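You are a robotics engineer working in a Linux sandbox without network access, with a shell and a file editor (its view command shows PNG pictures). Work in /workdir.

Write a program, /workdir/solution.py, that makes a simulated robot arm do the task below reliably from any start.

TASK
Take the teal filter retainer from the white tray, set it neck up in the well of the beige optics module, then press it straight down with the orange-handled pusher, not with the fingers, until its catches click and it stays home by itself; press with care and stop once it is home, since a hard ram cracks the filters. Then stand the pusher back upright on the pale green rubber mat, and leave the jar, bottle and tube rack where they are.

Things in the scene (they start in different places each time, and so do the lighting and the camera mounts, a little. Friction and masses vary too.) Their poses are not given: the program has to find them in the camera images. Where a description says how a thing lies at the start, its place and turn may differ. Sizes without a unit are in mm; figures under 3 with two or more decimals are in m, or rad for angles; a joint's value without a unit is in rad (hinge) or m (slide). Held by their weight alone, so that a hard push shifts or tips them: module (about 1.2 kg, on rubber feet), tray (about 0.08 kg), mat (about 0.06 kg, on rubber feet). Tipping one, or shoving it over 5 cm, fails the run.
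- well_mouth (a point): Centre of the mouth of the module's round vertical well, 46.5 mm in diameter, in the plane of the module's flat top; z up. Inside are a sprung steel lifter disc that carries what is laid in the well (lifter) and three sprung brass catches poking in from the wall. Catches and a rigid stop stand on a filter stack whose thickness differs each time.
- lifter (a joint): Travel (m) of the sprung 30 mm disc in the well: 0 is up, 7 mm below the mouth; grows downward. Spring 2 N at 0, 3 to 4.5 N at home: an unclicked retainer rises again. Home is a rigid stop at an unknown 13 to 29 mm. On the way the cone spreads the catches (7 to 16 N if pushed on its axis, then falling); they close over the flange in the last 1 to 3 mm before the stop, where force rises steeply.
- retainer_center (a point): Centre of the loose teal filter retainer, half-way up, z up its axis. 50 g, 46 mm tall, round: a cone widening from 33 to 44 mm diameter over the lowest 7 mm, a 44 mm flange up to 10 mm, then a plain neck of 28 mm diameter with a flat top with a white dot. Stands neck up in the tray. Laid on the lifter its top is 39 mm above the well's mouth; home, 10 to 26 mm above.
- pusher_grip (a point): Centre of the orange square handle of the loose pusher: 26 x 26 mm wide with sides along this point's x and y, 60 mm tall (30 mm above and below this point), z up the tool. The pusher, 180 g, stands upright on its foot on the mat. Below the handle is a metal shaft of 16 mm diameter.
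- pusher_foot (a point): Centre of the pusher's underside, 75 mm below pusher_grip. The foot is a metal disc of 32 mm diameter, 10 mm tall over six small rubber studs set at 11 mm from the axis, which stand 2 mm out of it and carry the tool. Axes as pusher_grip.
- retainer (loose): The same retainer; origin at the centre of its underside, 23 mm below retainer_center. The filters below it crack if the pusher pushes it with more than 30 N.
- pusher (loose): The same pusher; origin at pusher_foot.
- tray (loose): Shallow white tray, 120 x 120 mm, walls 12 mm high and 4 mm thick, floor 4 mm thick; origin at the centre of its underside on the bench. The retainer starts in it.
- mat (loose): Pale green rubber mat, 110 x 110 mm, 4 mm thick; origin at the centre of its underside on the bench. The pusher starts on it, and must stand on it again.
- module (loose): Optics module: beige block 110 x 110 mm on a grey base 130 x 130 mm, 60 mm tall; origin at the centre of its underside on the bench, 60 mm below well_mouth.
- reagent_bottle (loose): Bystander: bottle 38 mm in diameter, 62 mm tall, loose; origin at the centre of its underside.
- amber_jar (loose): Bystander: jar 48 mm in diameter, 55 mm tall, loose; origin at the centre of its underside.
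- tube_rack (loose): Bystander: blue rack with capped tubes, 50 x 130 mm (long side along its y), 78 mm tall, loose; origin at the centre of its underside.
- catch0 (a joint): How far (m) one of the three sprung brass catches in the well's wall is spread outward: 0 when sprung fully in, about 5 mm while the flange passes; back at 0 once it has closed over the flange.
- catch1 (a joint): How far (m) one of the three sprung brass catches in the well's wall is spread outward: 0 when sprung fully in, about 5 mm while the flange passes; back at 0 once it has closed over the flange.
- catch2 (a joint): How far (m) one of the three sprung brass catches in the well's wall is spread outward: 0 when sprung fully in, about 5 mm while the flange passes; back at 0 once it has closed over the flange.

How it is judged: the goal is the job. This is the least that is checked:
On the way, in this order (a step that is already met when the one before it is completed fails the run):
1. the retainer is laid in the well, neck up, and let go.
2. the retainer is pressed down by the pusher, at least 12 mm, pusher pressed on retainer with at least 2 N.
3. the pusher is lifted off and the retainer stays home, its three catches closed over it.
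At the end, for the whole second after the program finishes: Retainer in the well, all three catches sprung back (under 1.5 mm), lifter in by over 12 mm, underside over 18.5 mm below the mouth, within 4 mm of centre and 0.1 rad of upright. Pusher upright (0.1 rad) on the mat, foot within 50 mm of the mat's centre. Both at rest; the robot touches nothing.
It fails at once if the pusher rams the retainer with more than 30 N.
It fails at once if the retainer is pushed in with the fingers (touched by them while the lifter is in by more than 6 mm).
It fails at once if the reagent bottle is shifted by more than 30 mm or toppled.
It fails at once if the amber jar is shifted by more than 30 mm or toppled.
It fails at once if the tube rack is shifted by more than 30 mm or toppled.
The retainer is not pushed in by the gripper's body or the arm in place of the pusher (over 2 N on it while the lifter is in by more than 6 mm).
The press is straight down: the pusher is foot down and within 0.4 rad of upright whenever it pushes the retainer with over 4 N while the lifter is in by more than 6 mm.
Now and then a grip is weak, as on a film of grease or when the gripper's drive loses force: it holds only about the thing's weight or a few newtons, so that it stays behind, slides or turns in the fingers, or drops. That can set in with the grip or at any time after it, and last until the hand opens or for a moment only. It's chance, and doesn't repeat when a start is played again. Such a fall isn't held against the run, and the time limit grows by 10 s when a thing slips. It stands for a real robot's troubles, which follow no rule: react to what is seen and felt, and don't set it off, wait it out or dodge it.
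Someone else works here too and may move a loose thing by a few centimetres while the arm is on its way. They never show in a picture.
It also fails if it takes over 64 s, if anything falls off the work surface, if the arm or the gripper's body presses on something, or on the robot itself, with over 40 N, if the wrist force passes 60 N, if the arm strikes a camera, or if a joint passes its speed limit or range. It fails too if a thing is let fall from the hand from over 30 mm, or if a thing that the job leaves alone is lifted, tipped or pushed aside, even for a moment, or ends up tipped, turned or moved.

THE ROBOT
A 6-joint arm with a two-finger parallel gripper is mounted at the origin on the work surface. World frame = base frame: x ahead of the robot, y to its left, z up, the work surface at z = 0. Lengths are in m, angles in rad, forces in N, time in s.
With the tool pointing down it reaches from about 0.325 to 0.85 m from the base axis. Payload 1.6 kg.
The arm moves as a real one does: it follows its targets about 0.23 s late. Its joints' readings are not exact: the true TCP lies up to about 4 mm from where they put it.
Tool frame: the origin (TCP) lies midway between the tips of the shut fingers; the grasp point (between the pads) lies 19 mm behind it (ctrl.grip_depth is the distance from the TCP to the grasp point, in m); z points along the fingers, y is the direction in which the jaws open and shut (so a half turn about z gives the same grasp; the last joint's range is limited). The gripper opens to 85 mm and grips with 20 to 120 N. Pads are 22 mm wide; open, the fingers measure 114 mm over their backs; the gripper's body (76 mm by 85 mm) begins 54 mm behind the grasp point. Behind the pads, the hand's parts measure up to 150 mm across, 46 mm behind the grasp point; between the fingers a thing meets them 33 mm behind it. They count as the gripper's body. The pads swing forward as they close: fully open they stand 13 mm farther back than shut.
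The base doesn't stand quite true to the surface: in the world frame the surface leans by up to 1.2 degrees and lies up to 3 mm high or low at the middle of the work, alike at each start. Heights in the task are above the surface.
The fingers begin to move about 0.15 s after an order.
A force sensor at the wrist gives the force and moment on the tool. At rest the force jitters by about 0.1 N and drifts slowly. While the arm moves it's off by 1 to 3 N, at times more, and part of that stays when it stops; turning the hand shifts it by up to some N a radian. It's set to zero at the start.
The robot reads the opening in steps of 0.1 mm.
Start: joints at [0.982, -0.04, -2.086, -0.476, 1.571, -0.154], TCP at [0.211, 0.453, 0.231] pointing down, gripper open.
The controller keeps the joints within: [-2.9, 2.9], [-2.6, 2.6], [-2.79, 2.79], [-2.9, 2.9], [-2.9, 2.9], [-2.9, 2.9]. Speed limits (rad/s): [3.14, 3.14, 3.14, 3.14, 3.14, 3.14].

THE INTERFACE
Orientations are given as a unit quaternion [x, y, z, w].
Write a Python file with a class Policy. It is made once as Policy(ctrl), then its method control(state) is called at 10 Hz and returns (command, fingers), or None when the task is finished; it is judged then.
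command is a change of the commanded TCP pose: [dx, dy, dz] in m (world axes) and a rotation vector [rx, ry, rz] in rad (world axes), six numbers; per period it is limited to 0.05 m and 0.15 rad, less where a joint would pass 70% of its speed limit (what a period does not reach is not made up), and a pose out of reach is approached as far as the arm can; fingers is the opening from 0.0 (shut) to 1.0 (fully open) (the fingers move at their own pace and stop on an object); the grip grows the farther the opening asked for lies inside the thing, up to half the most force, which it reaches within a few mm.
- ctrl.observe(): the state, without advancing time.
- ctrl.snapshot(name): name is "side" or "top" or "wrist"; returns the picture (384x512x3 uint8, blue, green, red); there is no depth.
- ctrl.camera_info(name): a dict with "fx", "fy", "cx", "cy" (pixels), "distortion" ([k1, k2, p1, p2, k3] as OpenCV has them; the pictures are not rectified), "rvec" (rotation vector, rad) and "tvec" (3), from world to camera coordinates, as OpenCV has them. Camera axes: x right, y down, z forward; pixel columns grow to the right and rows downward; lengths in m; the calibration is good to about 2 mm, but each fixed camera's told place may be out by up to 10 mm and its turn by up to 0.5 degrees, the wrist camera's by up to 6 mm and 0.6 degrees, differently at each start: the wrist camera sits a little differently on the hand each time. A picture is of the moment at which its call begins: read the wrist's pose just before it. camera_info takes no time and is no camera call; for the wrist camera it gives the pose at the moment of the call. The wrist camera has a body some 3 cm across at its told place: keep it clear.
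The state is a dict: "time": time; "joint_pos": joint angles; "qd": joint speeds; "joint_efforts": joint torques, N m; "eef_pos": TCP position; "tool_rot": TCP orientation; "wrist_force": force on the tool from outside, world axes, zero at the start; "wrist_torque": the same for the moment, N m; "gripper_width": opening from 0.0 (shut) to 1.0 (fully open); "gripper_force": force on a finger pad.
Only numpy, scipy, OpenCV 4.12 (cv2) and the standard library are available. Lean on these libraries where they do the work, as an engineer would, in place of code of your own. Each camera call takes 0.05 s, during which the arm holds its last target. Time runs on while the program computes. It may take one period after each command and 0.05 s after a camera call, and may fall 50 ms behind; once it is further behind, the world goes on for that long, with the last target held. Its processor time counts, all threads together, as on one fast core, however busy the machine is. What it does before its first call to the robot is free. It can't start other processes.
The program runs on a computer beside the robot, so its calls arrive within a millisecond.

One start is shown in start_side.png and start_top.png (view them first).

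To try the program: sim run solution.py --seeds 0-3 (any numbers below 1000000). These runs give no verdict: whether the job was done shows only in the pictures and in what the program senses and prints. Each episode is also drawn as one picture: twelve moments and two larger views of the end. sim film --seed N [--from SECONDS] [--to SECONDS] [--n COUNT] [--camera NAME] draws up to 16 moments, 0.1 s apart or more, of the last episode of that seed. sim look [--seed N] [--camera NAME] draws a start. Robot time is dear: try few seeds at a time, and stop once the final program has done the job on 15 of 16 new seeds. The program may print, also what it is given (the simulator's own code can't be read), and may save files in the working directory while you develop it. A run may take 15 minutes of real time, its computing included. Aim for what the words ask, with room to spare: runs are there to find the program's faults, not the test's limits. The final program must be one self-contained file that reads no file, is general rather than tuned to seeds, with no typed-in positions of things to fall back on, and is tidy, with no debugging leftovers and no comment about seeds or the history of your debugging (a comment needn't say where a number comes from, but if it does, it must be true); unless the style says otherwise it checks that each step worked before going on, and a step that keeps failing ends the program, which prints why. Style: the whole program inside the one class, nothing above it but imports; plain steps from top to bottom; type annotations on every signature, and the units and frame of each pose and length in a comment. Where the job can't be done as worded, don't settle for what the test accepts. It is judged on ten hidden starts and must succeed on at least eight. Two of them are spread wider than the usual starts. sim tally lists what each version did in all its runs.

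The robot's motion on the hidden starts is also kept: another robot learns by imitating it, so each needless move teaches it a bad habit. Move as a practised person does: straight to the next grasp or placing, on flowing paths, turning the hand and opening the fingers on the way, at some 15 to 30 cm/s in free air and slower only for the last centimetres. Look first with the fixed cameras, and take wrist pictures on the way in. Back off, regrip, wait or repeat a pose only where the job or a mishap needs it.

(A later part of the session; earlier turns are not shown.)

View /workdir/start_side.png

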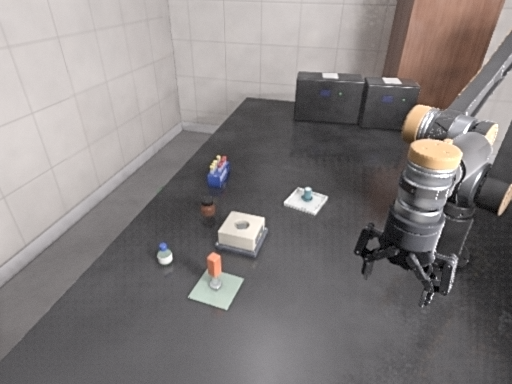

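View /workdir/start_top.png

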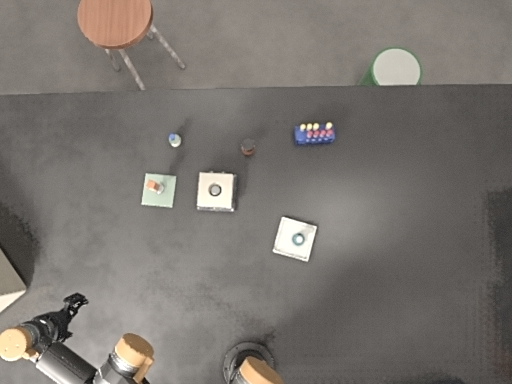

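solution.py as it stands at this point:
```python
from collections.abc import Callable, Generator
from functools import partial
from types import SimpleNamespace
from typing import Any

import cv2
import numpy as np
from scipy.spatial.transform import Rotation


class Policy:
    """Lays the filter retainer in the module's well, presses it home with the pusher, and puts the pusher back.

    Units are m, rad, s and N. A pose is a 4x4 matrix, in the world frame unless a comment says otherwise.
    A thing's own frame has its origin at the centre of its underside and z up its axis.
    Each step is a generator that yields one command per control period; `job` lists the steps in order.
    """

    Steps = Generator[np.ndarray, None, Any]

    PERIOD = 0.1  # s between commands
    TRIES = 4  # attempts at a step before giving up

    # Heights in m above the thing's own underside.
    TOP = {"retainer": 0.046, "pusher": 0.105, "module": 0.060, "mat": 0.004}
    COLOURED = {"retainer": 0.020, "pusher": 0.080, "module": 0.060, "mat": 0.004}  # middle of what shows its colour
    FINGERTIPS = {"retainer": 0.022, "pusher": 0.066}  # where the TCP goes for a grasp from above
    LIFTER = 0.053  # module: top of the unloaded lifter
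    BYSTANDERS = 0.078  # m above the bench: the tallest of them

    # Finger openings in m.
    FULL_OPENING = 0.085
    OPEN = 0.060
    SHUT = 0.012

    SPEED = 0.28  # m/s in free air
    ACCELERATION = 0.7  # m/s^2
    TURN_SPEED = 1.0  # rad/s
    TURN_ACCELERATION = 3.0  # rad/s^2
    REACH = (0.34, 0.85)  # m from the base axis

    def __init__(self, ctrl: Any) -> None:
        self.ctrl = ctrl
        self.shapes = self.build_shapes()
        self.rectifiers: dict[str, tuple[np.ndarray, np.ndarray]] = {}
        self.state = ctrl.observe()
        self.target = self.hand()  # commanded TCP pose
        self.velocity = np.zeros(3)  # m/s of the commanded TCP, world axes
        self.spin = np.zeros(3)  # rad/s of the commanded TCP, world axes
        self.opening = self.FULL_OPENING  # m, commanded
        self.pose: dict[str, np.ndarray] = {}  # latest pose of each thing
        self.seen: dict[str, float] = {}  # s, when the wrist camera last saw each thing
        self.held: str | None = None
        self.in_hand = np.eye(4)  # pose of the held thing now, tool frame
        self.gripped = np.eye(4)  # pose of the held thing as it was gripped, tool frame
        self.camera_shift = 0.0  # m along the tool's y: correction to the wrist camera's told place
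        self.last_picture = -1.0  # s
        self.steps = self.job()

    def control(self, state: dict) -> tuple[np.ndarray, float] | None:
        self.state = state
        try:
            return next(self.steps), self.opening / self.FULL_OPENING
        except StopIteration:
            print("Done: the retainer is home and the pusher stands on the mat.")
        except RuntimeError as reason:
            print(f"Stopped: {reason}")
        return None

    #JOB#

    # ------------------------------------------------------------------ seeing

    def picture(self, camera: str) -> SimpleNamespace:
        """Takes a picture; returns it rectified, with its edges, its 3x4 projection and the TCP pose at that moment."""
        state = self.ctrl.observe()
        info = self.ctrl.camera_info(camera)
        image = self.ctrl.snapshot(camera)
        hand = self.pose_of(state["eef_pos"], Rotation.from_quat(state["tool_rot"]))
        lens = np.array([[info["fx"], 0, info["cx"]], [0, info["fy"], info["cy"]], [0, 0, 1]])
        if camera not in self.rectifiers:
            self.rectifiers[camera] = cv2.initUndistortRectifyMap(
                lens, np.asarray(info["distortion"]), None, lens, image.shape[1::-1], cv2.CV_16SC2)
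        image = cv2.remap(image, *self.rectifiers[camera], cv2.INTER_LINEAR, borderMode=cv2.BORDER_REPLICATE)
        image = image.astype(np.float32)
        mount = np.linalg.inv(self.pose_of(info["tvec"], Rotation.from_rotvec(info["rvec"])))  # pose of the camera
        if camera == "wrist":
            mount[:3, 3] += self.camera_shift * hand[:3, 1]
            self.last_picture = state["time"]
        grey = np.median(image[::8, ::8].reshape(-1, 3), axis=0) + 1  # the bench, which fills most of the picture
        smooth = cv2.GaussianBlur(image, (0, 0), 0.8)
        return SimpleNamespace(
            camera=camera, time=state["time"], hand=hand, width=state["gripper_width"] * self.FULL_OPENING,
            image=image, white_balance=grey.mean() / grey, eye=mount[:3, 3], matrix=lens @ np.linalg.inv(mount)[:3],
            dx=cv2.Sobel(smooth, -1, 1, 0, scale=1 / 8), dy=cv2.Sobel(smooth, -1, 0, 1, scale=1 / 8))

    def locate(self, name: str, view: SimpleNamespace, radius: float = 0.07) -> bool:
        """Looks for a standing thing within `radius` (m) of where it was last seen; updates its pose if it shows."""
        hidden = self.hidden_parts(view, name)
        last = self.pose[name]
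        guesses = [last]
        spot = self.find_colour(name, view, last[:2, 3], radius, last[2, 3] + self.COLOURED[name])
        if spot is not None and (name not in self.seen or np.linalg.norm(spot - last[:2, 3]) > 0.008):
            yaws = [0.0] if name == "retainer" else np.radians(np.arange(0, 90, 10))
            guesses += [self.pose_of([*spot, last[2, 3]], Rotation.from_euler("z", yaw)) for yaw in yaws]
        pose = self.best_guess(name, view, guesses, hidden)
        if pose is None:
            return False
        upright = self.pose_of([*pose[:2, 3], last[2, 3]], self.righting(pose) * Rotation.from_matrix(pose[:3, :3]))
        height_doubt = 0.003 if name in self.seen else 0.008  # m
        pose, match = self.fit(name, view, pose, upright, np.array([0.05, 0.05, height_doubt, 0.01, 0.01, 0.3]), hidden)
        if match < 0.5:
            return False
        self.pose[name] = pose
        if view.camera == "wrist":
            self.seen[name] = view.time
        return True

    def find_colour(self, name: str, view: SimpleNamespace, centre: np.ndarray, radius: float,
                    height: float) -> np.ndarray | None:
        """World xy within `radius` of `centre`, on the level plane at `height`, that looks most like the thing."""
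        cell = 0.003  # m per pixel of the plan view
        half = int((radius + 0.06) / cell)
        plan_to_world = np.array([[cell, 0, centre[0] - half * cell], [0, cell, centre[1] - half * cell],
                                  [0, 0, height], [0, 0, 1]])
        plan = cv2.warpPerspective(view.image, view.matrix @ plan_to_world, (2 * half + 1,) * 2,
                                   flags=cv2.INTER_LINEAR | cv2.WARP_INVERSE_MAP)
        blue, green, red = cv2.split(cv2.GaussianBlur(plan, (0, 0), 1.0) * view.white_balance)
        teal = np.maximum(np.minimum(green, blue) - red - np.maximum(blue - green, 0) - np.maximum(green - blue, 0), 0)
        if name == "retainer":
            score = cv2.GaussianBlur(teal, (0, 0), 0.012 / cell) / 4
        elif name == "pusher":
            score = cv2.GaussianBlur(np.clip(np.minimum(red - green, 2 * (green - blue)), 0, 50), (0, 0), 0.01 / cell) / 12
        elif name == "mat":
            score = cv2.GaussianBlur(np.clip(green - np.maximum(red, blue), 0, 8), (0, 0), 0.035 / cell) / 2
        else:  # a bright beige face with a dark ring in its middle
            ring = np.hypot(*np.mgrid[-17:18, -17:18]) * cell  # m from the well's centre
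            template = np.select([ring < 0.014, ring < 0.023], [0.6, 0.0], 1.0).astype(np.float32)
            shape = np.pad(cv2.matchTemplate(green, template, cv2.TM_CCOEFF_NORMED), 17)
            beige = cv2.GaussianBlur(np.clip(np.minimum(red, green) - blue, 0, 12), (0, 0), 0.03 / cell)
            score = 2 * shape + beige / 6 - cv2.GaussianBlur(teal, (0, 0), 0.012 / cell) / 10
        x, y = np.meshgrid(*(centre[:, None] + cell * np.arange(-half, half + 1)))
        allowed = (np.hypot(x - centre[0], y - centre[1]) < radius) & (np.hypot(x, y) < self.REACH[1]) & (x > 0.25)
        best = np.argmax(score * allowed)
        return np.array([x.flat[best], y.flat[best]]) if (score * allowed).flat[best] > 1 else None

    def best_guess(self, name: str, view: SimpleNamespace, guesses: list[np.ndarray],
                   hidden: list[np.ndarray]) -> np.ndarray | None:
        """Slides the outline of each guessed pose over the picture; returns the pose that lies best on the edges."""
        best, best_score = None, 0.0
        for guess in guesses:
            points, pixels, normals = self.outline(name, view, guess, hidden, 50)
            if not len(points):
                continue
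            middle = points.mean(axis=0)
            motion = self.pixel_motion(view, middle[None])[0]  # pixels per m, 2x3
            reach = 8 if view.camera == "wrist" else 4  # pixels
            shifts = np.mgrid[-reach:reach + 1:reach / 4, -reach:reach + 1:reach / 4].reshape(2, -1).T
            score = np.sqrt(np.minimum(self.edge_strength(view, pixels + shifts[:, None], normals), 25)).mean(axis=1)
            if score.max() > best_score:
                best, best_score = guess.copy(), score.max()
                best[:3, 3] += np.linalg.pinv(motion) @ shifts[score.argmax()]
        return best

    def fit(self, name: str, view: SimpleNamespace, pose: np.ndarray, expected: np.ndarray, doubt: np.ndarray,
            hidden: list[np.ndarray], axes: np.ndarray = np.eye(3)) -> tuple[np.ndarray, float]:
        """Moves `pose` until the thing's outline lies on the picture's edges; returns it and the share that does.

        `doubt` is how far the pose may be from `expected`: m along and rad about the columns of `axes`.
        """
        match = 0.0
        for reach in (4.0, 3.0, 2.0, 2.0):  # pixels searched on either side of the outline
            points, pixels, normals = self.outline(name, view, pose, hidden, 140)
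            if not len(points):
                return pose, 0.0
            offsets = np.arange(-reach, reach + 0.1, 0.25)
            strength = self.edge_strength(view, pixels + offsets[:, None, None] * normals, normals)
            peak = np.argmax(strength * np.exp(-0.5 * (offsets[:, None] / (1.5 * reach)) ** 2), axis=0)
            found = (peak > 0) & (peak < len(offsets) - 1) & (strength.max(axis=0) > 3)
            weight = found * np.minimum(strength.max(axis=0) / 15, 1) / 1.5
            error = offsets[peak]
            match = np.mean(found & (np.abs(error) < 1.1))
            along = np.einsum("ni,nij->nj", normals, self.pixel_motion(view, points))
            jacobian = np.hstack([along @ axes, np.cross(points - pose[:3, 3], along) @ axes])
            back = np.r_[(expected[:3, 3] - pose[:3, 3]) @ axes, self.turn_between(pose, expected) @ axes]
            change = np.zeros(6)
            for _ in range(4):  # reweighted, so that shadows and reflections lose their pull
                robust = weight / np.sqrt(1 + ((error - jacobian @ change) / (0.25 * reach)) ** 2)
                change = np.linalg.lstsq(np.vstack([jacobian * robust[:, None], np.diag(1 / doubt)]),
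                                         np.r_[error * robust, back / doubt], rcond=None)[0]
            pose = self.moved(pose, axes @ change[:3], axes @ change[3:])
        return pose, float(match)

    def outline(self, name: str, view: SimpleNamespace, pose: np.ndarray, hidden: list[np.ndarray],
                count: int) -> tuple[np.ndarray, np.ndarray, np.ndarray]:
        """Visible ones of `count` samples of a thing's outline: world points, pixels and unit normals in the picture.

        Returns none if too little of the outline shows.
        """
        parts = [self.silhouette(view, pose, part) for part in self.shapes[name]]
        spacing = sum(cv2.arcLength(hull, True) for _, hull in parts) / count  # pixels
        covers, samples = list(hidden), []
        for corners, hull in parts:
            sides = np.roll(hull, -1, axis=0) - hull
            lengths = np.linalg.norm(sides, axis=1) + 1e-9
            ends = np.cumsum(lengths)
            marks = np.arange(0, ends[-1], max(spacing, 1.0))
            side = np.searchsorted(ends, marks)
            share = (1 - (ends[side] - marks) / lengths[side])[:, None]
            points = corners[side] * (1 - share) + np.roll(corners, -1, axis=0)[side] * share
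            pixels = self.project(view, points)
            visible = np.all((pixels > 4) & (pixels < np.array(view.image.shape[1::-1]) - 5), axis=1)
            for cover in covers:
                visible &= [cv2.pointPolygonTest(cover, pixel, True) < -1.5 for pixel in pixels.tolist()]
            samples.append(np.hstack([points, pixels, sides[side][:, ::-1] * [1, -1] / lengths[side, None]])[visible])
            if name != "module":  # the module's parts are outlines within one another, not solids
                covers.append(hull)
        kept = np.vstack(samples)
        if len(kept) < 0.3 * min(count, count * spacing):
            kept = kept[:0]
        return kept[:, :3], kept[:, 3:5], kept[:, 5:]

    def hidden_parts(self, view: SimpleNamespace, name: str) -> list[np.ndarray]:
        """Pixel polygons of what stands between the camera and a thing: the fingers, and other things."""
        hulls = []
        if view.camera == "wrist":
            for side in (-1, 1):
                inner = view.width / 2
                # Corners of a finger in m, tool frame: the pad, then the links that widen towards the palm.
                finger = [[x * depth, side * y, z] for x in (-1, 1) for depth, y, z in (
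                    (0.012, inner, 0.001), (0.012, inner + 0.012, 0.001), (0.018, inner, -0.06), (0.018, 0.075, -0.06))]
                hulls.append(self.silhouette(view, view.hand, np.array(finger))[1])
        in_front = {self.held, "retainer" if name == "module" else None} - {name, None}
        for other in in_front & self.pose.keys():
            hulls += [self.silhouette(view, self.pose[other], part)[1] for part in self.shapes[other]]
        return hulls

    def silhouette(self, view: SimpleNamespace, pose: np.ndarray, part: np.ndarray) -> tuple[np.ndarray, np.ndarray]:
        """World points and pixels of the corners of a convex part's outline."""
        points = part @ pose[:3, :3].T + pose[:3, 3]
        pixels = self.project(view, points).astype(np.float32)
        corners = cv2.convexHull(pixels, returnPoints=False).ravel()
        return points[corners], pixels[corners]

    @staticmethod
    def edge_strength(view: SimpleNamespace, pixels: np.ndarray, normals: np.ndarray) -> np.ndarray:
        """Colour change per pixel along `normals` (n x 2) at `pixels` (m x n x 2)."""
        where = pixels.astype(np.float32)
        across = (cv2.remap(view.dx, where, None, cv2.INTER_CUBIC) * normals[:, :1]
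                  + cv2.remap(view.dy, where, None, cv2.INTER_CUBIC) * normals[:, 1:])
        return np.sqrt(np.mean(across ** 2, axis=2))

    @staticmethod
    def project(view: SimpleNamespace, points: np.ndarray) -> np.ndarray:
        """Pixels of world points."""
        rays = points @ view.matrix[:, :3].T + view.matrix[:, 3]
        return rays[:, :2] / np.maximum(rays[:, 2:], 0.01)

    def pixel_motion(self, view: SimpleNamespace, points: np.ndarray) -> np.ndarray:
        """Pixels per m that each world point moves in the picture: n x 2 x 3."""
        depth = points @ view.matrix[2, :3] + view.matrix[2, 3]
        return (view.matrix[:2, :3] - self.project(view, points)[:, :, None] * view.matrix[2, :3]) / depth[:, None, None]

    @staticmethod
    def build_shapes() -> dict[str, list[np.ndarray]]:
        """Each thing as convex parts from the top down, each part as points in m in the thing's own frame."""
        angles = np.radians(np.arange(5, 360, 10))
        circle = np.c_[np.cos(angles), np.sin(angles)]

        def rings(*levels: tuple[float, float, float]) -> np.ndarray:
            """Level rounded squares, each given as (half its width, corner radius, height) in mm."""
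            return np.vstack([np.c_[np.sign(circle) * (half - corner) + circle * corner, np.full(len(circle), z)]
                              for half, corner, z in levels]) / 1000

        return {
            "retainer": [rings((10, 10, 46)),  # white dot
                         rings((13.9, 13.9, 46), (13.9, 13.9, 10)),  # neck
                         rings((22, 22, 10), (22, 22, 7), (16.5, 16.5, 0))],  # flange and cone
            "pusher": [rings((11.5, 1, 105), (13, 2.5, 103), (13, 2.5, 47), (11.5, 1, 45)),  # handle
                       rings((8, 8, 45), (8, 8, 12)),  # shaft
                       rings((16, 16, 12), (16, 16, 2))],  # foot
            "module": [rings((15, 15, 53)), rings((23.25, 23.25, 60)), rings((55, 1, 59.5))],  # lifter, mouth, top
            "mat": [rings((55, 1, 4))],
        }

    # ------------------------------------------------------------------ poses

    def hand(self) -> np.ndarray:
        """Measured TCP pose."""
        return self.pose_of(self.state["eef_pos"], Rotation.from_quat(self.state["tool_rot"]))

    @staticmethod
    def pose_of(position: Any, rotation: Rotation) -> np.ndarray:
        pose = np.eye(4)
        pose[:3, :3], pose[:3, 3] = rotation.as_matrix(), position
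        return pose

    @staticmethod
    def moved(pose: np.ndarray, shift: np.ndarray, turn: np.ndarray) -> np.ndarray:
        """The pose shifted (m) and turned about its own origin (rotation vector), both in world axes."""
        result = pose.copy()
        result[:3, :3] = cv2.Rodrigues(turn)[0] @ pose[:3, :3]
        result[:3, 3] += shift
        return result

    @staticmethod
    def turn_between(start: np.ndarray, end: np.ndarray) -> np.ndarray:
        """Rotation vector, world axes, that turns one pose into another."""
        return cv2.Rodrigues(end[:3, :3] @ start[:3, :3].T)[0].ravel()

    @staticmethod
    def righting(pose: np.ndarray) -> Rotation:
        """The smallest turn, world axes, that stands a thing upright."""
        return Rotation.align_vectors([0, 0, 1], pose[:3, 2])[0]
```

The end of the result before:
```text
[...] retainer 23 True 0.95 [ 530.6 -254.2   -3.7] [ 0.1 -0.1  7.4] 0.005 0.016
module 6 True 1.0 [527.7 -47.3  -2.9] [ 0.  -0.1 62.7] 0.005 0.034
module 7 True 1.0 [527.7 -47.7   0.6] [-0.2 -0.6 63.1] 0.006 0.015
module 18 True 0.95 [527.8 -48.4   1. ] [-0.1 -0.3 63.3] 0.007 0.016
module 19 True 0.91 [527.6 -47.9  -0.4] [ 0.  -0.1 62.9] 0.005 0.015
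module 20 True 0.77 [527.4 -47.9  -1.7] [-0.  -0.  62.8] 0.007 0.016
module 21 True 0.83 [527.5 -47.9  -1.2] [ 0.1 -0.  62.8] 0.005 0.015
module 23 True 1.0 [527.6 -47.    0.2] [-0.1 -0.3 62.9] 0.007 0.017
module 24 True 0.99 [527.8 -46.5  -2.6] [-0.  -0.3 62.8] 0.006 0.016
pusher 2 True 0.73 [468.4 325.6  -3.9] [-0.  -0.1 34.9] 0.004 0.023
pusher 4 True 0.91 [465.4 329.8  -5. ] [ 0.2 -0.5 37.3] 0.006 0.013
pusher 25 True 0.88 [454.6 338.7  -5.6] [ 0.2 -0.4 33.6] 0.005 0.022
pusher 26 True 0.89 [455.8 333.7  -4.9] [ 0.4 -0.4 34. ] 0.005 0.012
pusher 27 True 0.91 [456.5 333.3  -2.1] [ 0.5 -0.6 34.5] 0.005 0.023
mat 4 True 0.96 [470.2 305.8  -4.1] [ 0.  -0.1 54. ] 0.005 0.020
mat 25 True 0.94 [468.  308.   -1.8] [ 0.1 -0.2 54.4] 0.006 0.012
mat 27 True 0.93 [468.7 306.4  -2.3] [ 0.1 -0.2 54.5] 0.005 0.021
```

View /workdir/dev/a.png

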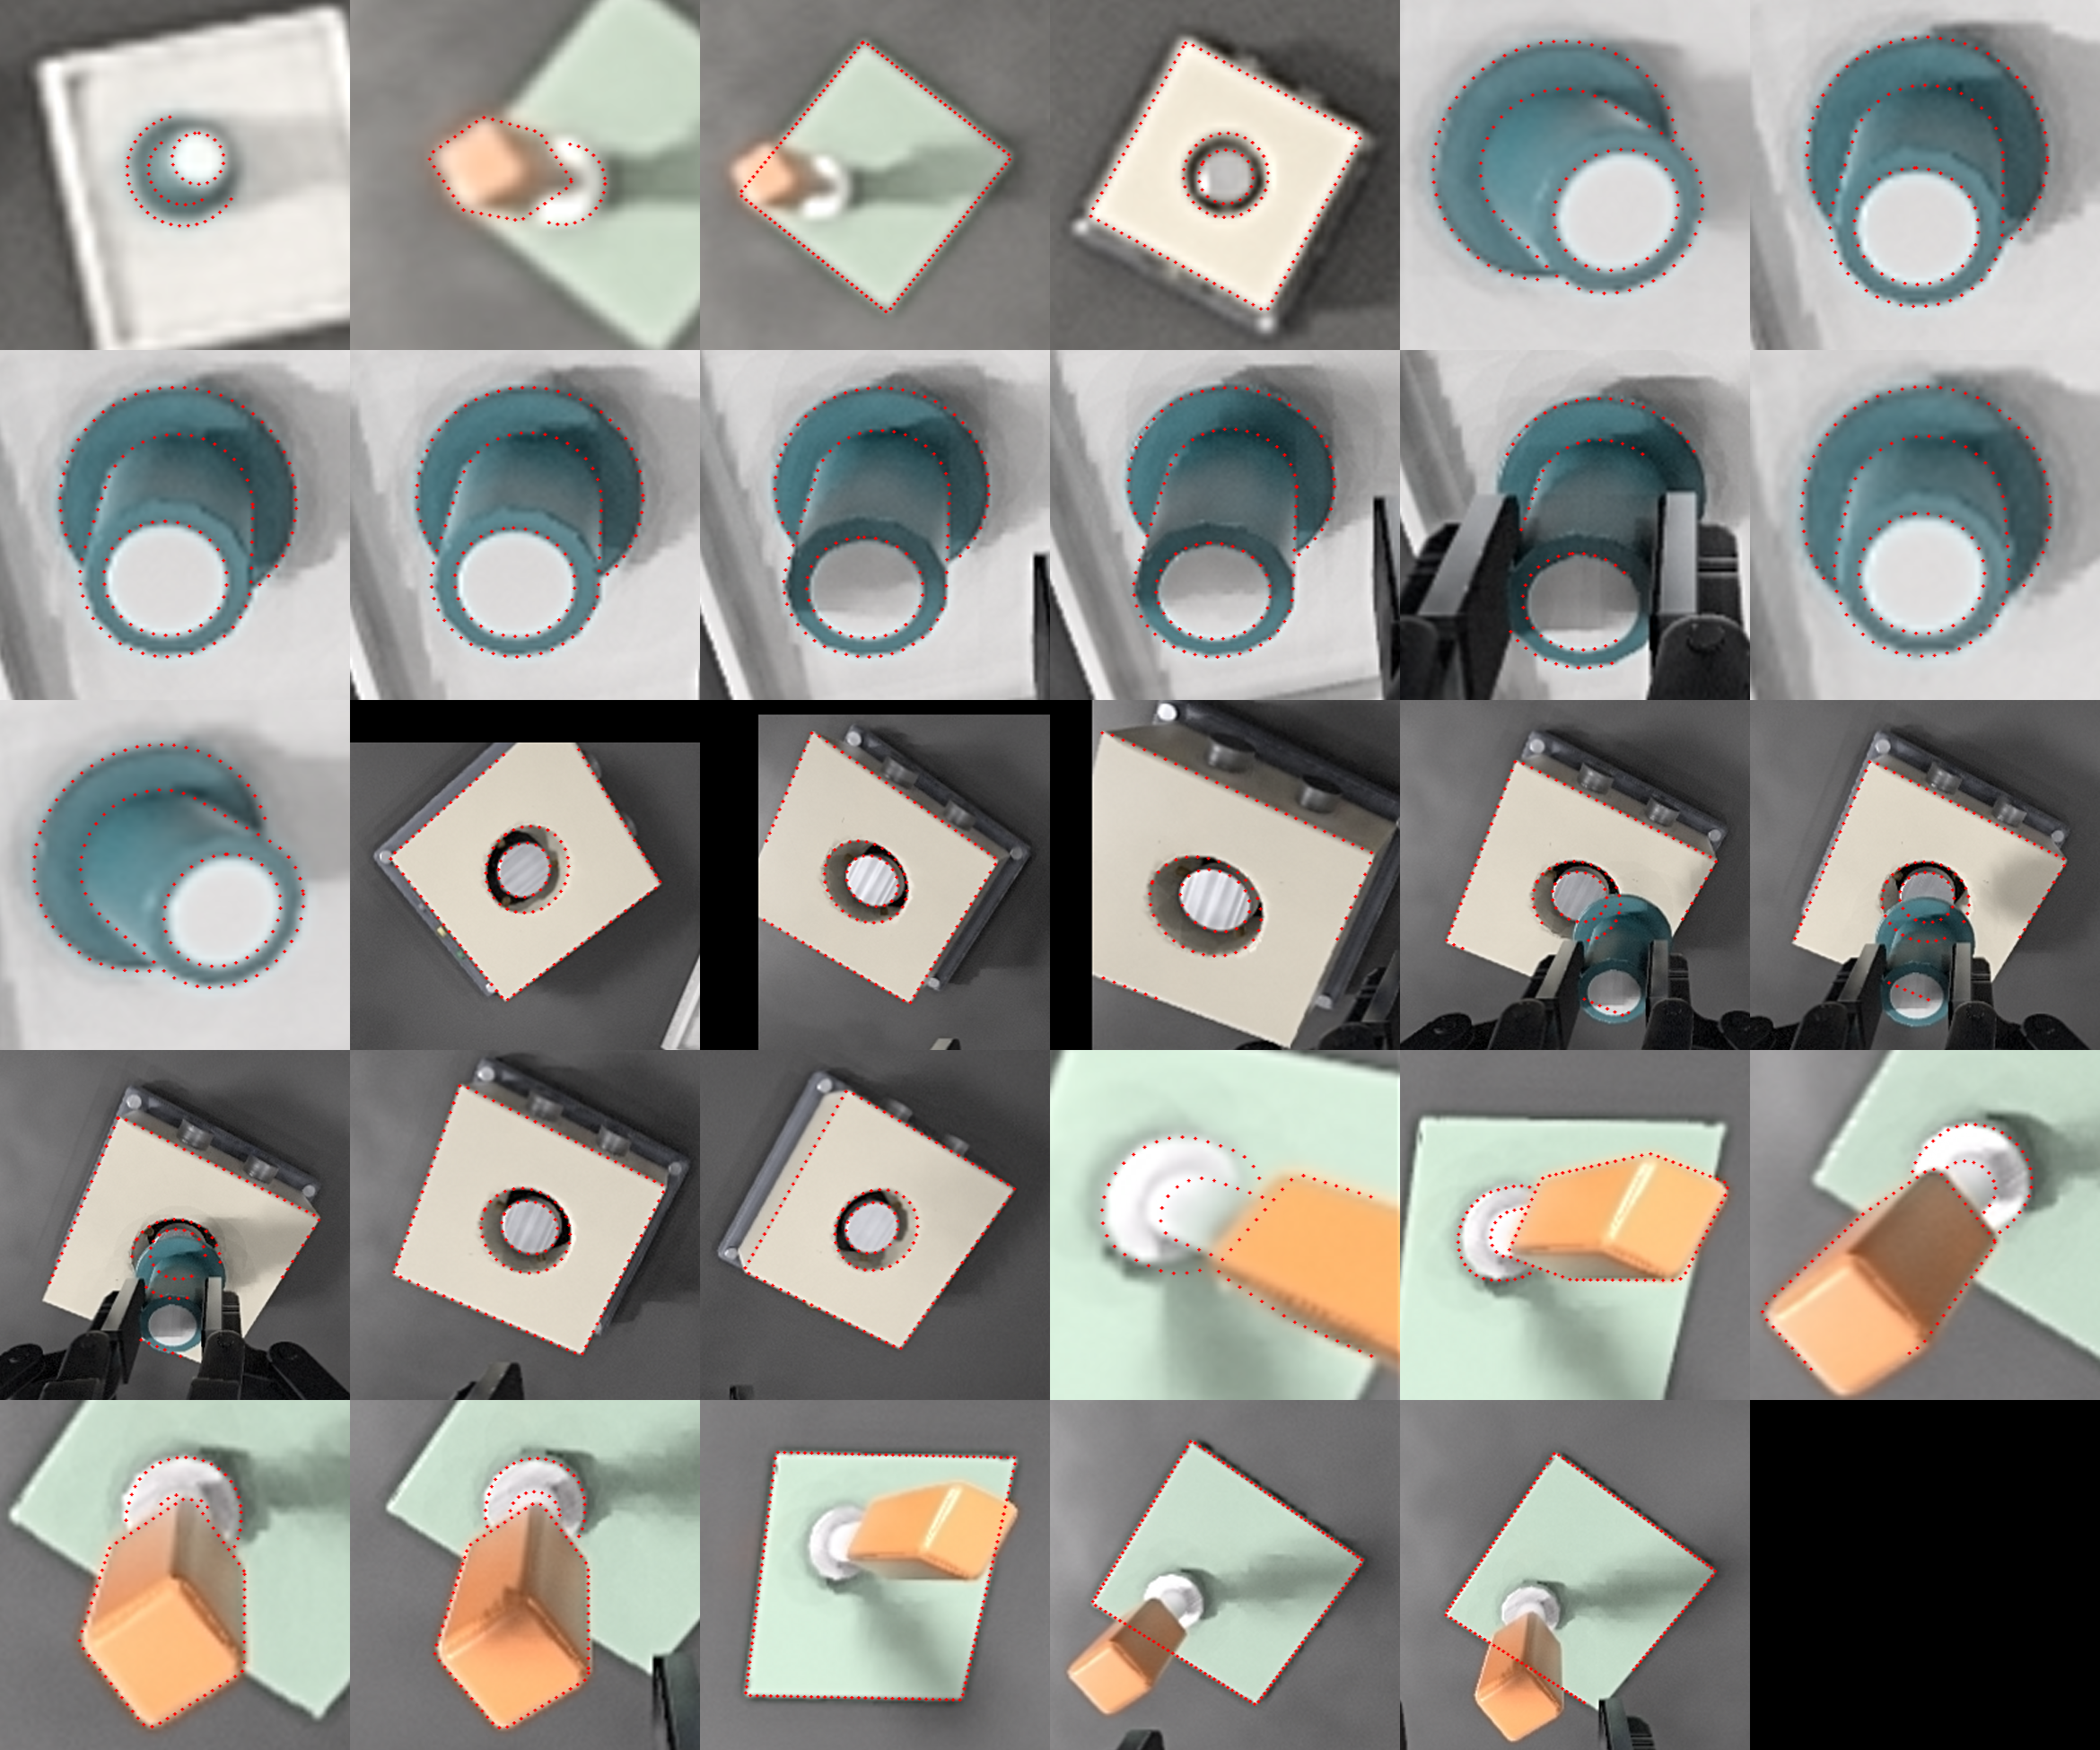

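```bash
cd /workdir; cat > dev/job.txt <<'E'
    # ------------------------------------------------------------------ the job

    def job(self) -> Steps:
        self.survey()

        for _ in range(self.TRIES):
            if (yield from self.pick_up("retainer")) and (yield from self.lay_in_well()):
                break
        else:
            raise RuntimeError("the retainer could not be laid in the well")

        for _ in range(self.TRIES):
            if (yield from self.pick_up("pusher")) and (yield from self.press_home()):
                break
        else:
            raise RuntimeError("the retainer could not be pressed home")

        for _ in range(self.TRIES):
            if (yield from self.pick_up("pusher")) and (yield from self.stand_on_mat()):
                break
        else:
            raise RuntimeError("the pusher could not be stood on the mat")

        yield from self.move_straight(self.clear_height + 0.01 - self.target[2, 3])

    def survey(self) -> None:
        """Finds the four things with the fixed cameras."""
        for camera in ("top", "side"):
            view = self.picture(camera)
            for name in self.TOP:
                if name not in self.pose:
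                    self.discover(name, view)
            if len(self.pose) == len(self.TOP):
                return
        raise RuntimeError(f"the fixed cameras do not show: {', '.join(self.TOP.keys() - self.pose.keys())}")

    def pick_up(self, name: str) -> Steps:
        """Grips a thing unless it is in the hand already. Returns whether it is held."""
        if self.held == name:
            return True
        self.opening = self.OPEN
        started = self.state["time"]
        aim = partial(self.grasp_pose, name)
        if not (yield from self.travel(aim, name, self.TOP["pusher"] + 0.035, 0.05)):
            return False
        if self.seen.get(name, -1.0) < started:
            return False
        yield from self.lower(aim, 0.004)
        return (yield from self.grip(name))

    def grip(self, name: str) -> Steps:
        """Shuts the fingers and measures how the thing sits in them. Returns whether it is held."""
        self.opening = self.SHUT
        for _ in range(12):
            yield self.advance(np.zeros(3), np.zeros(3))
            if self.state["gripper_force"] > 10:
                break
        if not 0.020 < self.width() < 0.032:
            return False
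        view = self.picture("wrist")
        if not self.locate(name, view):
            return False
        self.held = name
        self.in_hand = np.linalg.inv(view.hand) @ self.pose[name]
        # The jaws centre what they hold, so any offset along the tool's y is the camera's.
        offset = (self.in_hand @ [0, 0, self.FINGERTIPS[name] + 0.015, 1])[1]
        self.camera_shift -= offset
        self.in_hand[1, 3] -= offset
        self.gripped = self.in_hand.copy()
        self.clear_height = self.target[2, 3] + 0.035
        return True

    def lay_in_well(self) -> Steps:
        """Carries the retainer to the well and lets it go just above the lifter. Returns whether it lies there."""
        aim = partial(self.place_pose, "module", self.LIFTER + 0.002)
        if not (yield from self.travel(aim, "module", self.BYSTANDERS + 0.01, 0.025)):
            return False
        yield from self.lower(aim, 0.001)
        if not (yield from self.release()):
            return False
        # Position of the retainer's underside in m, module frame.
        seat = (np.linalg.inv(self.pose["module"]) @ self.pose["retainer"])[:3, 3]
        return np.hypot(seat[0], seat[1]) < 0.004 and seat[2] < self.TOP["module"] - 0.002

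    def press_home(self) -> Steps:
        """Presses the retainer down with the pusher, lifts off, and returns whether the retainer stayed down."""
        neck_top = self.LIFTER + self.TOP["retainer"]  # m above the module's underside
        aim = partial(self.place_pose, "module", neck_top + 0.004)
        if not (yield from self.travel(aim, "module", neck_top + 0.018, 0.012)):
            return False
        yield from self.lower(aim, 0.004)
        yield from self.press()
        self.clear_height = aim()[2, 3] + 0.004
        return True

    def press(self) -> Steps:
        """Pushes straight down, slowly once the catches resist, until the rigid stop is felt."""
        zero = self.resting_force
        for _ in range(100):
            force = self.state["wrist_force"][2] - zero
            if force > 19:
                break
            yield self.advance(np.array([0, 0, -0.006 if force < 12 else -0.003]), np.zeros(3))
        for _ in range(5):
            yield self.advance(np.zeros(3), np.zeros(3))

    def stand_on_mat(self) -> Steps:
        """Stands the pusher on the middle of the mat and lets go. Returns whether it stands there."""
        aim = partial(self.place_pose, "mat", self.TOP["mat"] + 0.005)
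        if not (yield from self.travel(aim, "mat", self.LIFTER + self.TOP["retainer"] + 0.01, 0.03)):
            return False
        yield from self.lower(partial(self.place_pose, "mat", self.TOP["mat"] - 0.012), 0.001, 0.015)
        if not (yield from self.release()):
            return False
        return np.linalg.norm(self.pose["pusher"][:2, 3] - self.pose["mat"][:2, 3]) < 0.04

    def release(self) -> Steps:
        """Opens the fingers. Returns whether the thing is then seen standing."""
        name, self.held = self.held, None
        self.pose[name] = self.hand() @ self.in_hand
        self.opening = self.OPEN
        for _ in range(10):
            yield self.advance(np.zeros(3), np.zeros(3))
            if self.width() > 0.045:
                break
        self.clear_height = self.pose[name][2, 3] + self.TOP[name] + 0.008
        return self.locate(name, self.picture("wrist"))

    def grasp_pose(self, name: str) -> np.ndarray:
        """TCP pose for gripping a thing from above, with the least turn of the hand."""
        thing = self.pose[name]
        yaw = np.arctan2(thing[1, 3], thing[0, 3]) / 2
        if name == "pusher":
            face = np.arctan2(thing[1, 0], thing[0, 0])
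            now = np.arctan2(self.target[1, 0], self.target[0, 0])
            yaw = face + np.round((now - face) / (np.pi / 2)) * np.pi / 2
        return self.pose_of((thing @ [0, 0, self.FINGERTIPS[name], 1])[:3], Rotation.from_euler("xz", [np.pi, yaw]))

    def place_pose(self, support: str, height: float) -> np.ndarray:
        """TCP pose that has the held thing upright on the axis of `support`, `height` m above its underside."""
        thing = self.target @ self.in_hand
        upright = self.righting(thing) * Rotation.from_matrix(thing[:3, :3])
        return self.pose_of((self.pose[support] @ [0, 0, height, 1])[:3], upright) @ np.linalg.inv(self.in_hand)

    # ------------------------------------------------------------------ moving

    def travel(self, aim: Callable[[], np.ndarray], watched: str, crossing: float, entry: float) -> Steps:
        """Flows up, across and down to just above the TCP pose `aim()`, following `watched` with the wrist camera.

        The fingertips, or the held thing, cross at `crossing` m above the bench and come straight down for the
        last `entry` m. Returns False if the held thing is lost on the way.
        """
        for _ in range(120):
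            duration = self.PERIOD + self.glance(watched)
            if self.held and self.width() < 0.018:
                self.held = None
                return False
            goal, here = aim(), self.target[:3, 3]
            across, turn = (goal[:3, 3] - here) * [1, 1, 0], self.turn_between(self.target, goal)
            distance, angle = np.linalg.norm(across), np.linalg.norm(turn)
            funnel = goal[2, 3] + entry  # TCP height from which the way is straight down
            lined_up = distance < (0.007 if here[2] < funnel + 0.01 else 0.002) and angle < 0.06
            if lined_up and here[2] - goal[2, 3] < 0.008:
                return True
            if here[2] >= self.clear_height or lined_up:
                self.clear_height = -np.inf

            velocity = self.braking(across, self.SPEED, self.ACCELERATION, duration)
            spin = self.braking(turn, self.TURN_SPEED, self.TURN_ACCELERATION, duration)
            if lined_up:
                velocity += self.braking(np.array([0, 0, goal[2, 3] - here[2]]), 0.2, 0.4, duration)
            else:
                time_to_go = max(min(np.sqrt(2 * distance / self.ACCELERATION), distance / self.SPEED + 0.2),
                                 angle / self.TURN_SPEED, self.PERIOD)
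                hanging = goal[2, 3] - (goal @ self.in_hand)[2, 3] if self.held else 0.0  # m below the TCP
                floor = min(self.pose["module"][2, 3] + crossing + hanging, funnel + 0.2 * time_to_go)
                floor = max(floor, funnel, self.clear_height + 0.015)
                climb = self.braking(np.array([0, 0, floor - here[2]]), 0.25, self.ACCELERATION, duration)[2]
                if here[2] < self.clear_height:
                    velocity, spin = np.zeros(3), np.zeros(3)
                velocity[2] = max(climb, min(0.0, (funnel - here[2]) / time_to_go))

            radius = np.hypot(here[0], here[1])
            outward = here * [1, 1, 0] / radius
            room = radius - min(self.REACH[0], np.hypot(goal[0, 3], goal[1, 3]) - 0.02)  # m
            velocity += outward * max(0.0, -2.5 * room - velocity @ outward)  # skirt what is too near the base
            self.resting_force += 0.3 * (self.state["wrist_force"][2] - self.resting_force)
            yield self.advance(velocity, spin, duration)
        raise RuntimeError(f"the hand cannot get to the {watched}")

    def lower(self, aim: Callable[[], np.ndarray], tolerance: float, speed: float = 0.05) -> Steps:
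        """Goes down the last bit, to within `tolerance` (m) of `aim()` or until it touches. Returns whether it touched."""
        for _ in range(40):
            goal, hand = aim(), self.hand()
            if self.state["wrist_force"][2] - self.resting_force > 3.5:
                yield from self.move_straight(hand[2, 3] - self.target[2, 3], settle=False)
                return True
            if hand[2, 3] - goal[2, 3] < tolerance + 0.001:
                break
            velocity = np.clip(1.5 * (goal[:3, 3] - hand[:3, 3]), -0.01, 0.01)
            velocity[2] = max((goal[2, 3] - self.target[2, 3]) / self.PERIOD, -speed)
            yield self.advance(velocity, np.zeros(3))
        return False

    def move_straight(self, rise: float, settle: bool = True) -> Steps:
        """Moves the hand up by `rise` (m); with `settle`, waits for the arm to get there."""
        height = self.target[2, 3] + rise  # m
        while abs(height - self.target[2, 3]) > 0.0003:
            way = np.array([0, 0, height - self.target[2, 3]])
            yield self.advance(self.braking(way, 0.2, self.ACCELERATION, self.PERIOD), np.zeros(3))
        for _ in range(2 * settle):
            yield self.advance(np.zeros(3), np.zeros(3))

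    def advance(self, velocity: np.ndarray, spin: np.ndarray, duration: float = PERIOD) -> np.ndarray:
        """The command that follows a velocity (m/s) and spin (rad/s), world axes, within the acceleration limits."""
        self.velocity += self.capped(velocity - self.velocity, 1.5 * self.ACCELERATION * duration)
        self.spin += self.capped(spin - self.spin, 1.5 * self.TURN_ACCELERATION * duration)
        shift, turn = self.capped(self.velocity * duration, 0.049), self.capped(self.spin * duration, 0.149)
        self.target = self.moved(self.target, shift, turn)
        return np.r_[shift, turn]

    def braking(self, way: np.ndarray, top_speed: float, deceleration: float, duration: float) -> np.ndarray:
        """The velocity along `way` from which an even deceleration ends at its end."""
        step = deceleration * duration / 2
        return self.capped(way / duration, min(top_speed, np.sqrt(2 * deceleration * np.linalg.norm(way) + step ** 2) - step))

    @staticmethod
    def capped(vector: np.ndarray, limit: float) -> np.ndarray:
        return vector * min(1.0, limit / (np.linalg.norm(vector) + 1e-12))

    def width(self) -> float:
        """Measured opening in m."""
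        return self.state["gripper_width"] * self.FULL_OPENING

    def glance(self, watched: str) -> float:
        """Now and then checks the held thing and `watched` in a wrist picture. Returns the time (s) this took."""
        near = np.linalg.norm(self.pose[watched][:2, 3] - self.state["eef_pos"][:2]) < 0.22
        if self.state["time"] - self.last_picture < 0.24 or not (near or self.held):
            return 0.0
        view = self.picture("wrist")
        if self.held:
            self.check_held(view)
        if near:
            self.locate(watched, view)
        return 0.05

    def check_held(self, view: SimpleNamespace) -> bool:
        """Measures how the held thing sits in the hand. Returns whether it shows there."""
        name = self.held
        hidden = self.hidden_parts(view, name)
        last = self.pose[name] = view.hand @ self.in_hand
        guesses = [self.moved(last, slide * last[:3, 2], np.zeros(3)) for slide in (0, -0.006, 0.006, -0.012, 0.012)]
        pose = self.best_guess(name, view, guesses, hidden)
        if pose is None:
            return False
        doubt = np.array([0.004, 0.002, 0.004, 0.01, 0.05, 0.01])  # m and rad, tool axes
        pose, match = self.fit(name, view, pose, last, doubt, hidden, view.hand[:3, :3])
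        if match < 0.5:
            return False
        self.pose[name], self.in_hand = pose, np.linalg.inv(view.hand) @ pose
        return True

    def discover(self, name: str, view: SimpleNamespace) -> None:
        spot = self.find_colour(name, view, np.array([0.55, 0]), 0.55, self.COLOURED[name])
        if spot is not None:
            self.pose[name] = self.pose_of([*spot, 0], Rotation.identity())
            self.locate(name, view, 0.02)
E
python3 - <<'E'
s=open('solution.py').read()
s=s.replace("    #JOB#\n",open('dev/job.txt').read())
s=s.replace("        self.last_picture = -1.0  # s\n","""        self.last_picture = -1.0  # s
        self.clear_height = -np.inf  # m: TCP height to rise to before moving sideways
        self.resting_force = 0.0  # N: what the wrist sensor reads along the world's z in free air
""")
open('solution.py','w').write(s)
E
cat > dev/wrap.txt <<'E'


import pickle as _pk, os as _os, time as _tm, traceback as _tb
_Base = Policy
class _Ctrl:
    def __init__(s, c, o): s.c, s.o, s.grip_depth = c, o, c.grip_depth
    def observe(s): s.st = s.c.observe(); return s.st
    def camera_info(s, n): s.i = s.c.camera_info(n); return s.i
    def snapshot(s, n):
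        im = s.c.snapshot(n); s.o.pics.append((s.o.phase(), n, s.st, s.i, im)); return im
class Policy(_Base):
    def __init__(s, ctrl):
        s.log, s.pics, s.fits, s.ph = [], [], [], ''
        k = 0
        while True:
            try: _os.close(_os.open(f'/workdir/dev/r{k}.pkl', _os.O_CREAT | _os.O_EXCL)); break
            except FileExistsError: k += 1
        s.fn = f'/workdir/dev/r{k}.pkl'; print(s.fn); s.line = ''
        _Base.__init__(s, _Ctrl(ctrl, s))
    def phase(s): return s.ph
    def fit(s, name, view, *a, **k):
        r = _Base.fit(s, name, view, *a, **k)
        s.fits.append((len(s.pics) - 1, name, r[0], r[1], s.held, view.hand, s.camera_shift)); return r
    def control(s, state):
        t = _tm.process_time()
        try: r = _Base.control(s, state)
        except Exception: _tb.print_exc(); r = None
        g, names = s.steps, []
        while g is not None and hasattr(g, 'gi_yieldfrom'):
            names.append(g.__name__); g = g.gi_yieldfrom
        ph = '/'.join(names[1:])
        if ph != s.ph:
            a = ph.split('/')
            s.line += (f' | {state["time"]:.1f} {ph}' if a[0] != s.ph.split('/')[0] else f' {a[-1]}')
        s.ph = ph
        s.log.append((state, s.target.copy(), s.opening, ph, _tm.process_time() - t, s.resting_force, {k: v.copy() for k, v in s.pose.items()}, s.in_hand.copy()))
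        if r is None: print(s.line)
        if r is None or len(s.log) % 100 == 0 and len(s.log)>300: _pk.dump((s.log, s.pics, s.fits), open(s.fn, 'wb'))
        return r
E
cat > dev/go.sh <<'E'
cd /workdir; cat solution.py dev/wrap.txt $2 > dev/logged.py; sim run dev/logged.py --seeds $1
E
time bash dev/go.sh 0-1
```

```text
seed 0: ran (26.07 s, 0.07 s of it while the program computed)
  peaks (forces smoothed over 0.04 s; joint_speed as a share of its limit): {'wrist_N': 23.44, 'joint_speed': 0.47}
  printed:
    /workdir/dev/r0.pkl
    Done: the retainer is home and the pusher stands on the mat.
     | 0.0 pick_up/travel lower grip | 4.5 lay_in_well/travel lower release | 7.0 pick_up/travel lower grip | 10.5 press_home/travel lower press | 20.1 stand_on_mat/travel lower move_straight release | 24.0 move_straight | 24.8 
seed 1: ran (26.47 s, 0.07 s of it while the program computed)
  peaks (forces smoothed over 0.04 s; joint_speed as a share of its limit): {'wrist_N': 22.59, 'joint_speed': 0.24}
  printed:
    /workdir/dev/r1.pkl
    Done: the retainer is home and the pusher stands on the mat.
     | 0.0 pick_up/travel lower grip | 4.6 lay_in_well/travel lower release | 7.3 pick_up/travel lower grip | 11.7 press_home/travel lower press | 20.9 stand_on_mat/travel lower move_straight release | 24.4 move_straight | 25.2 
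seed 0 drawn, picture: /workdir/pics/film_6_0.png
seed 1 drawn, picture: /workdir/pics/film_6_1.png
2 run

real	1m9.251s
user	0m0.055s
sys	0m0.016s
```

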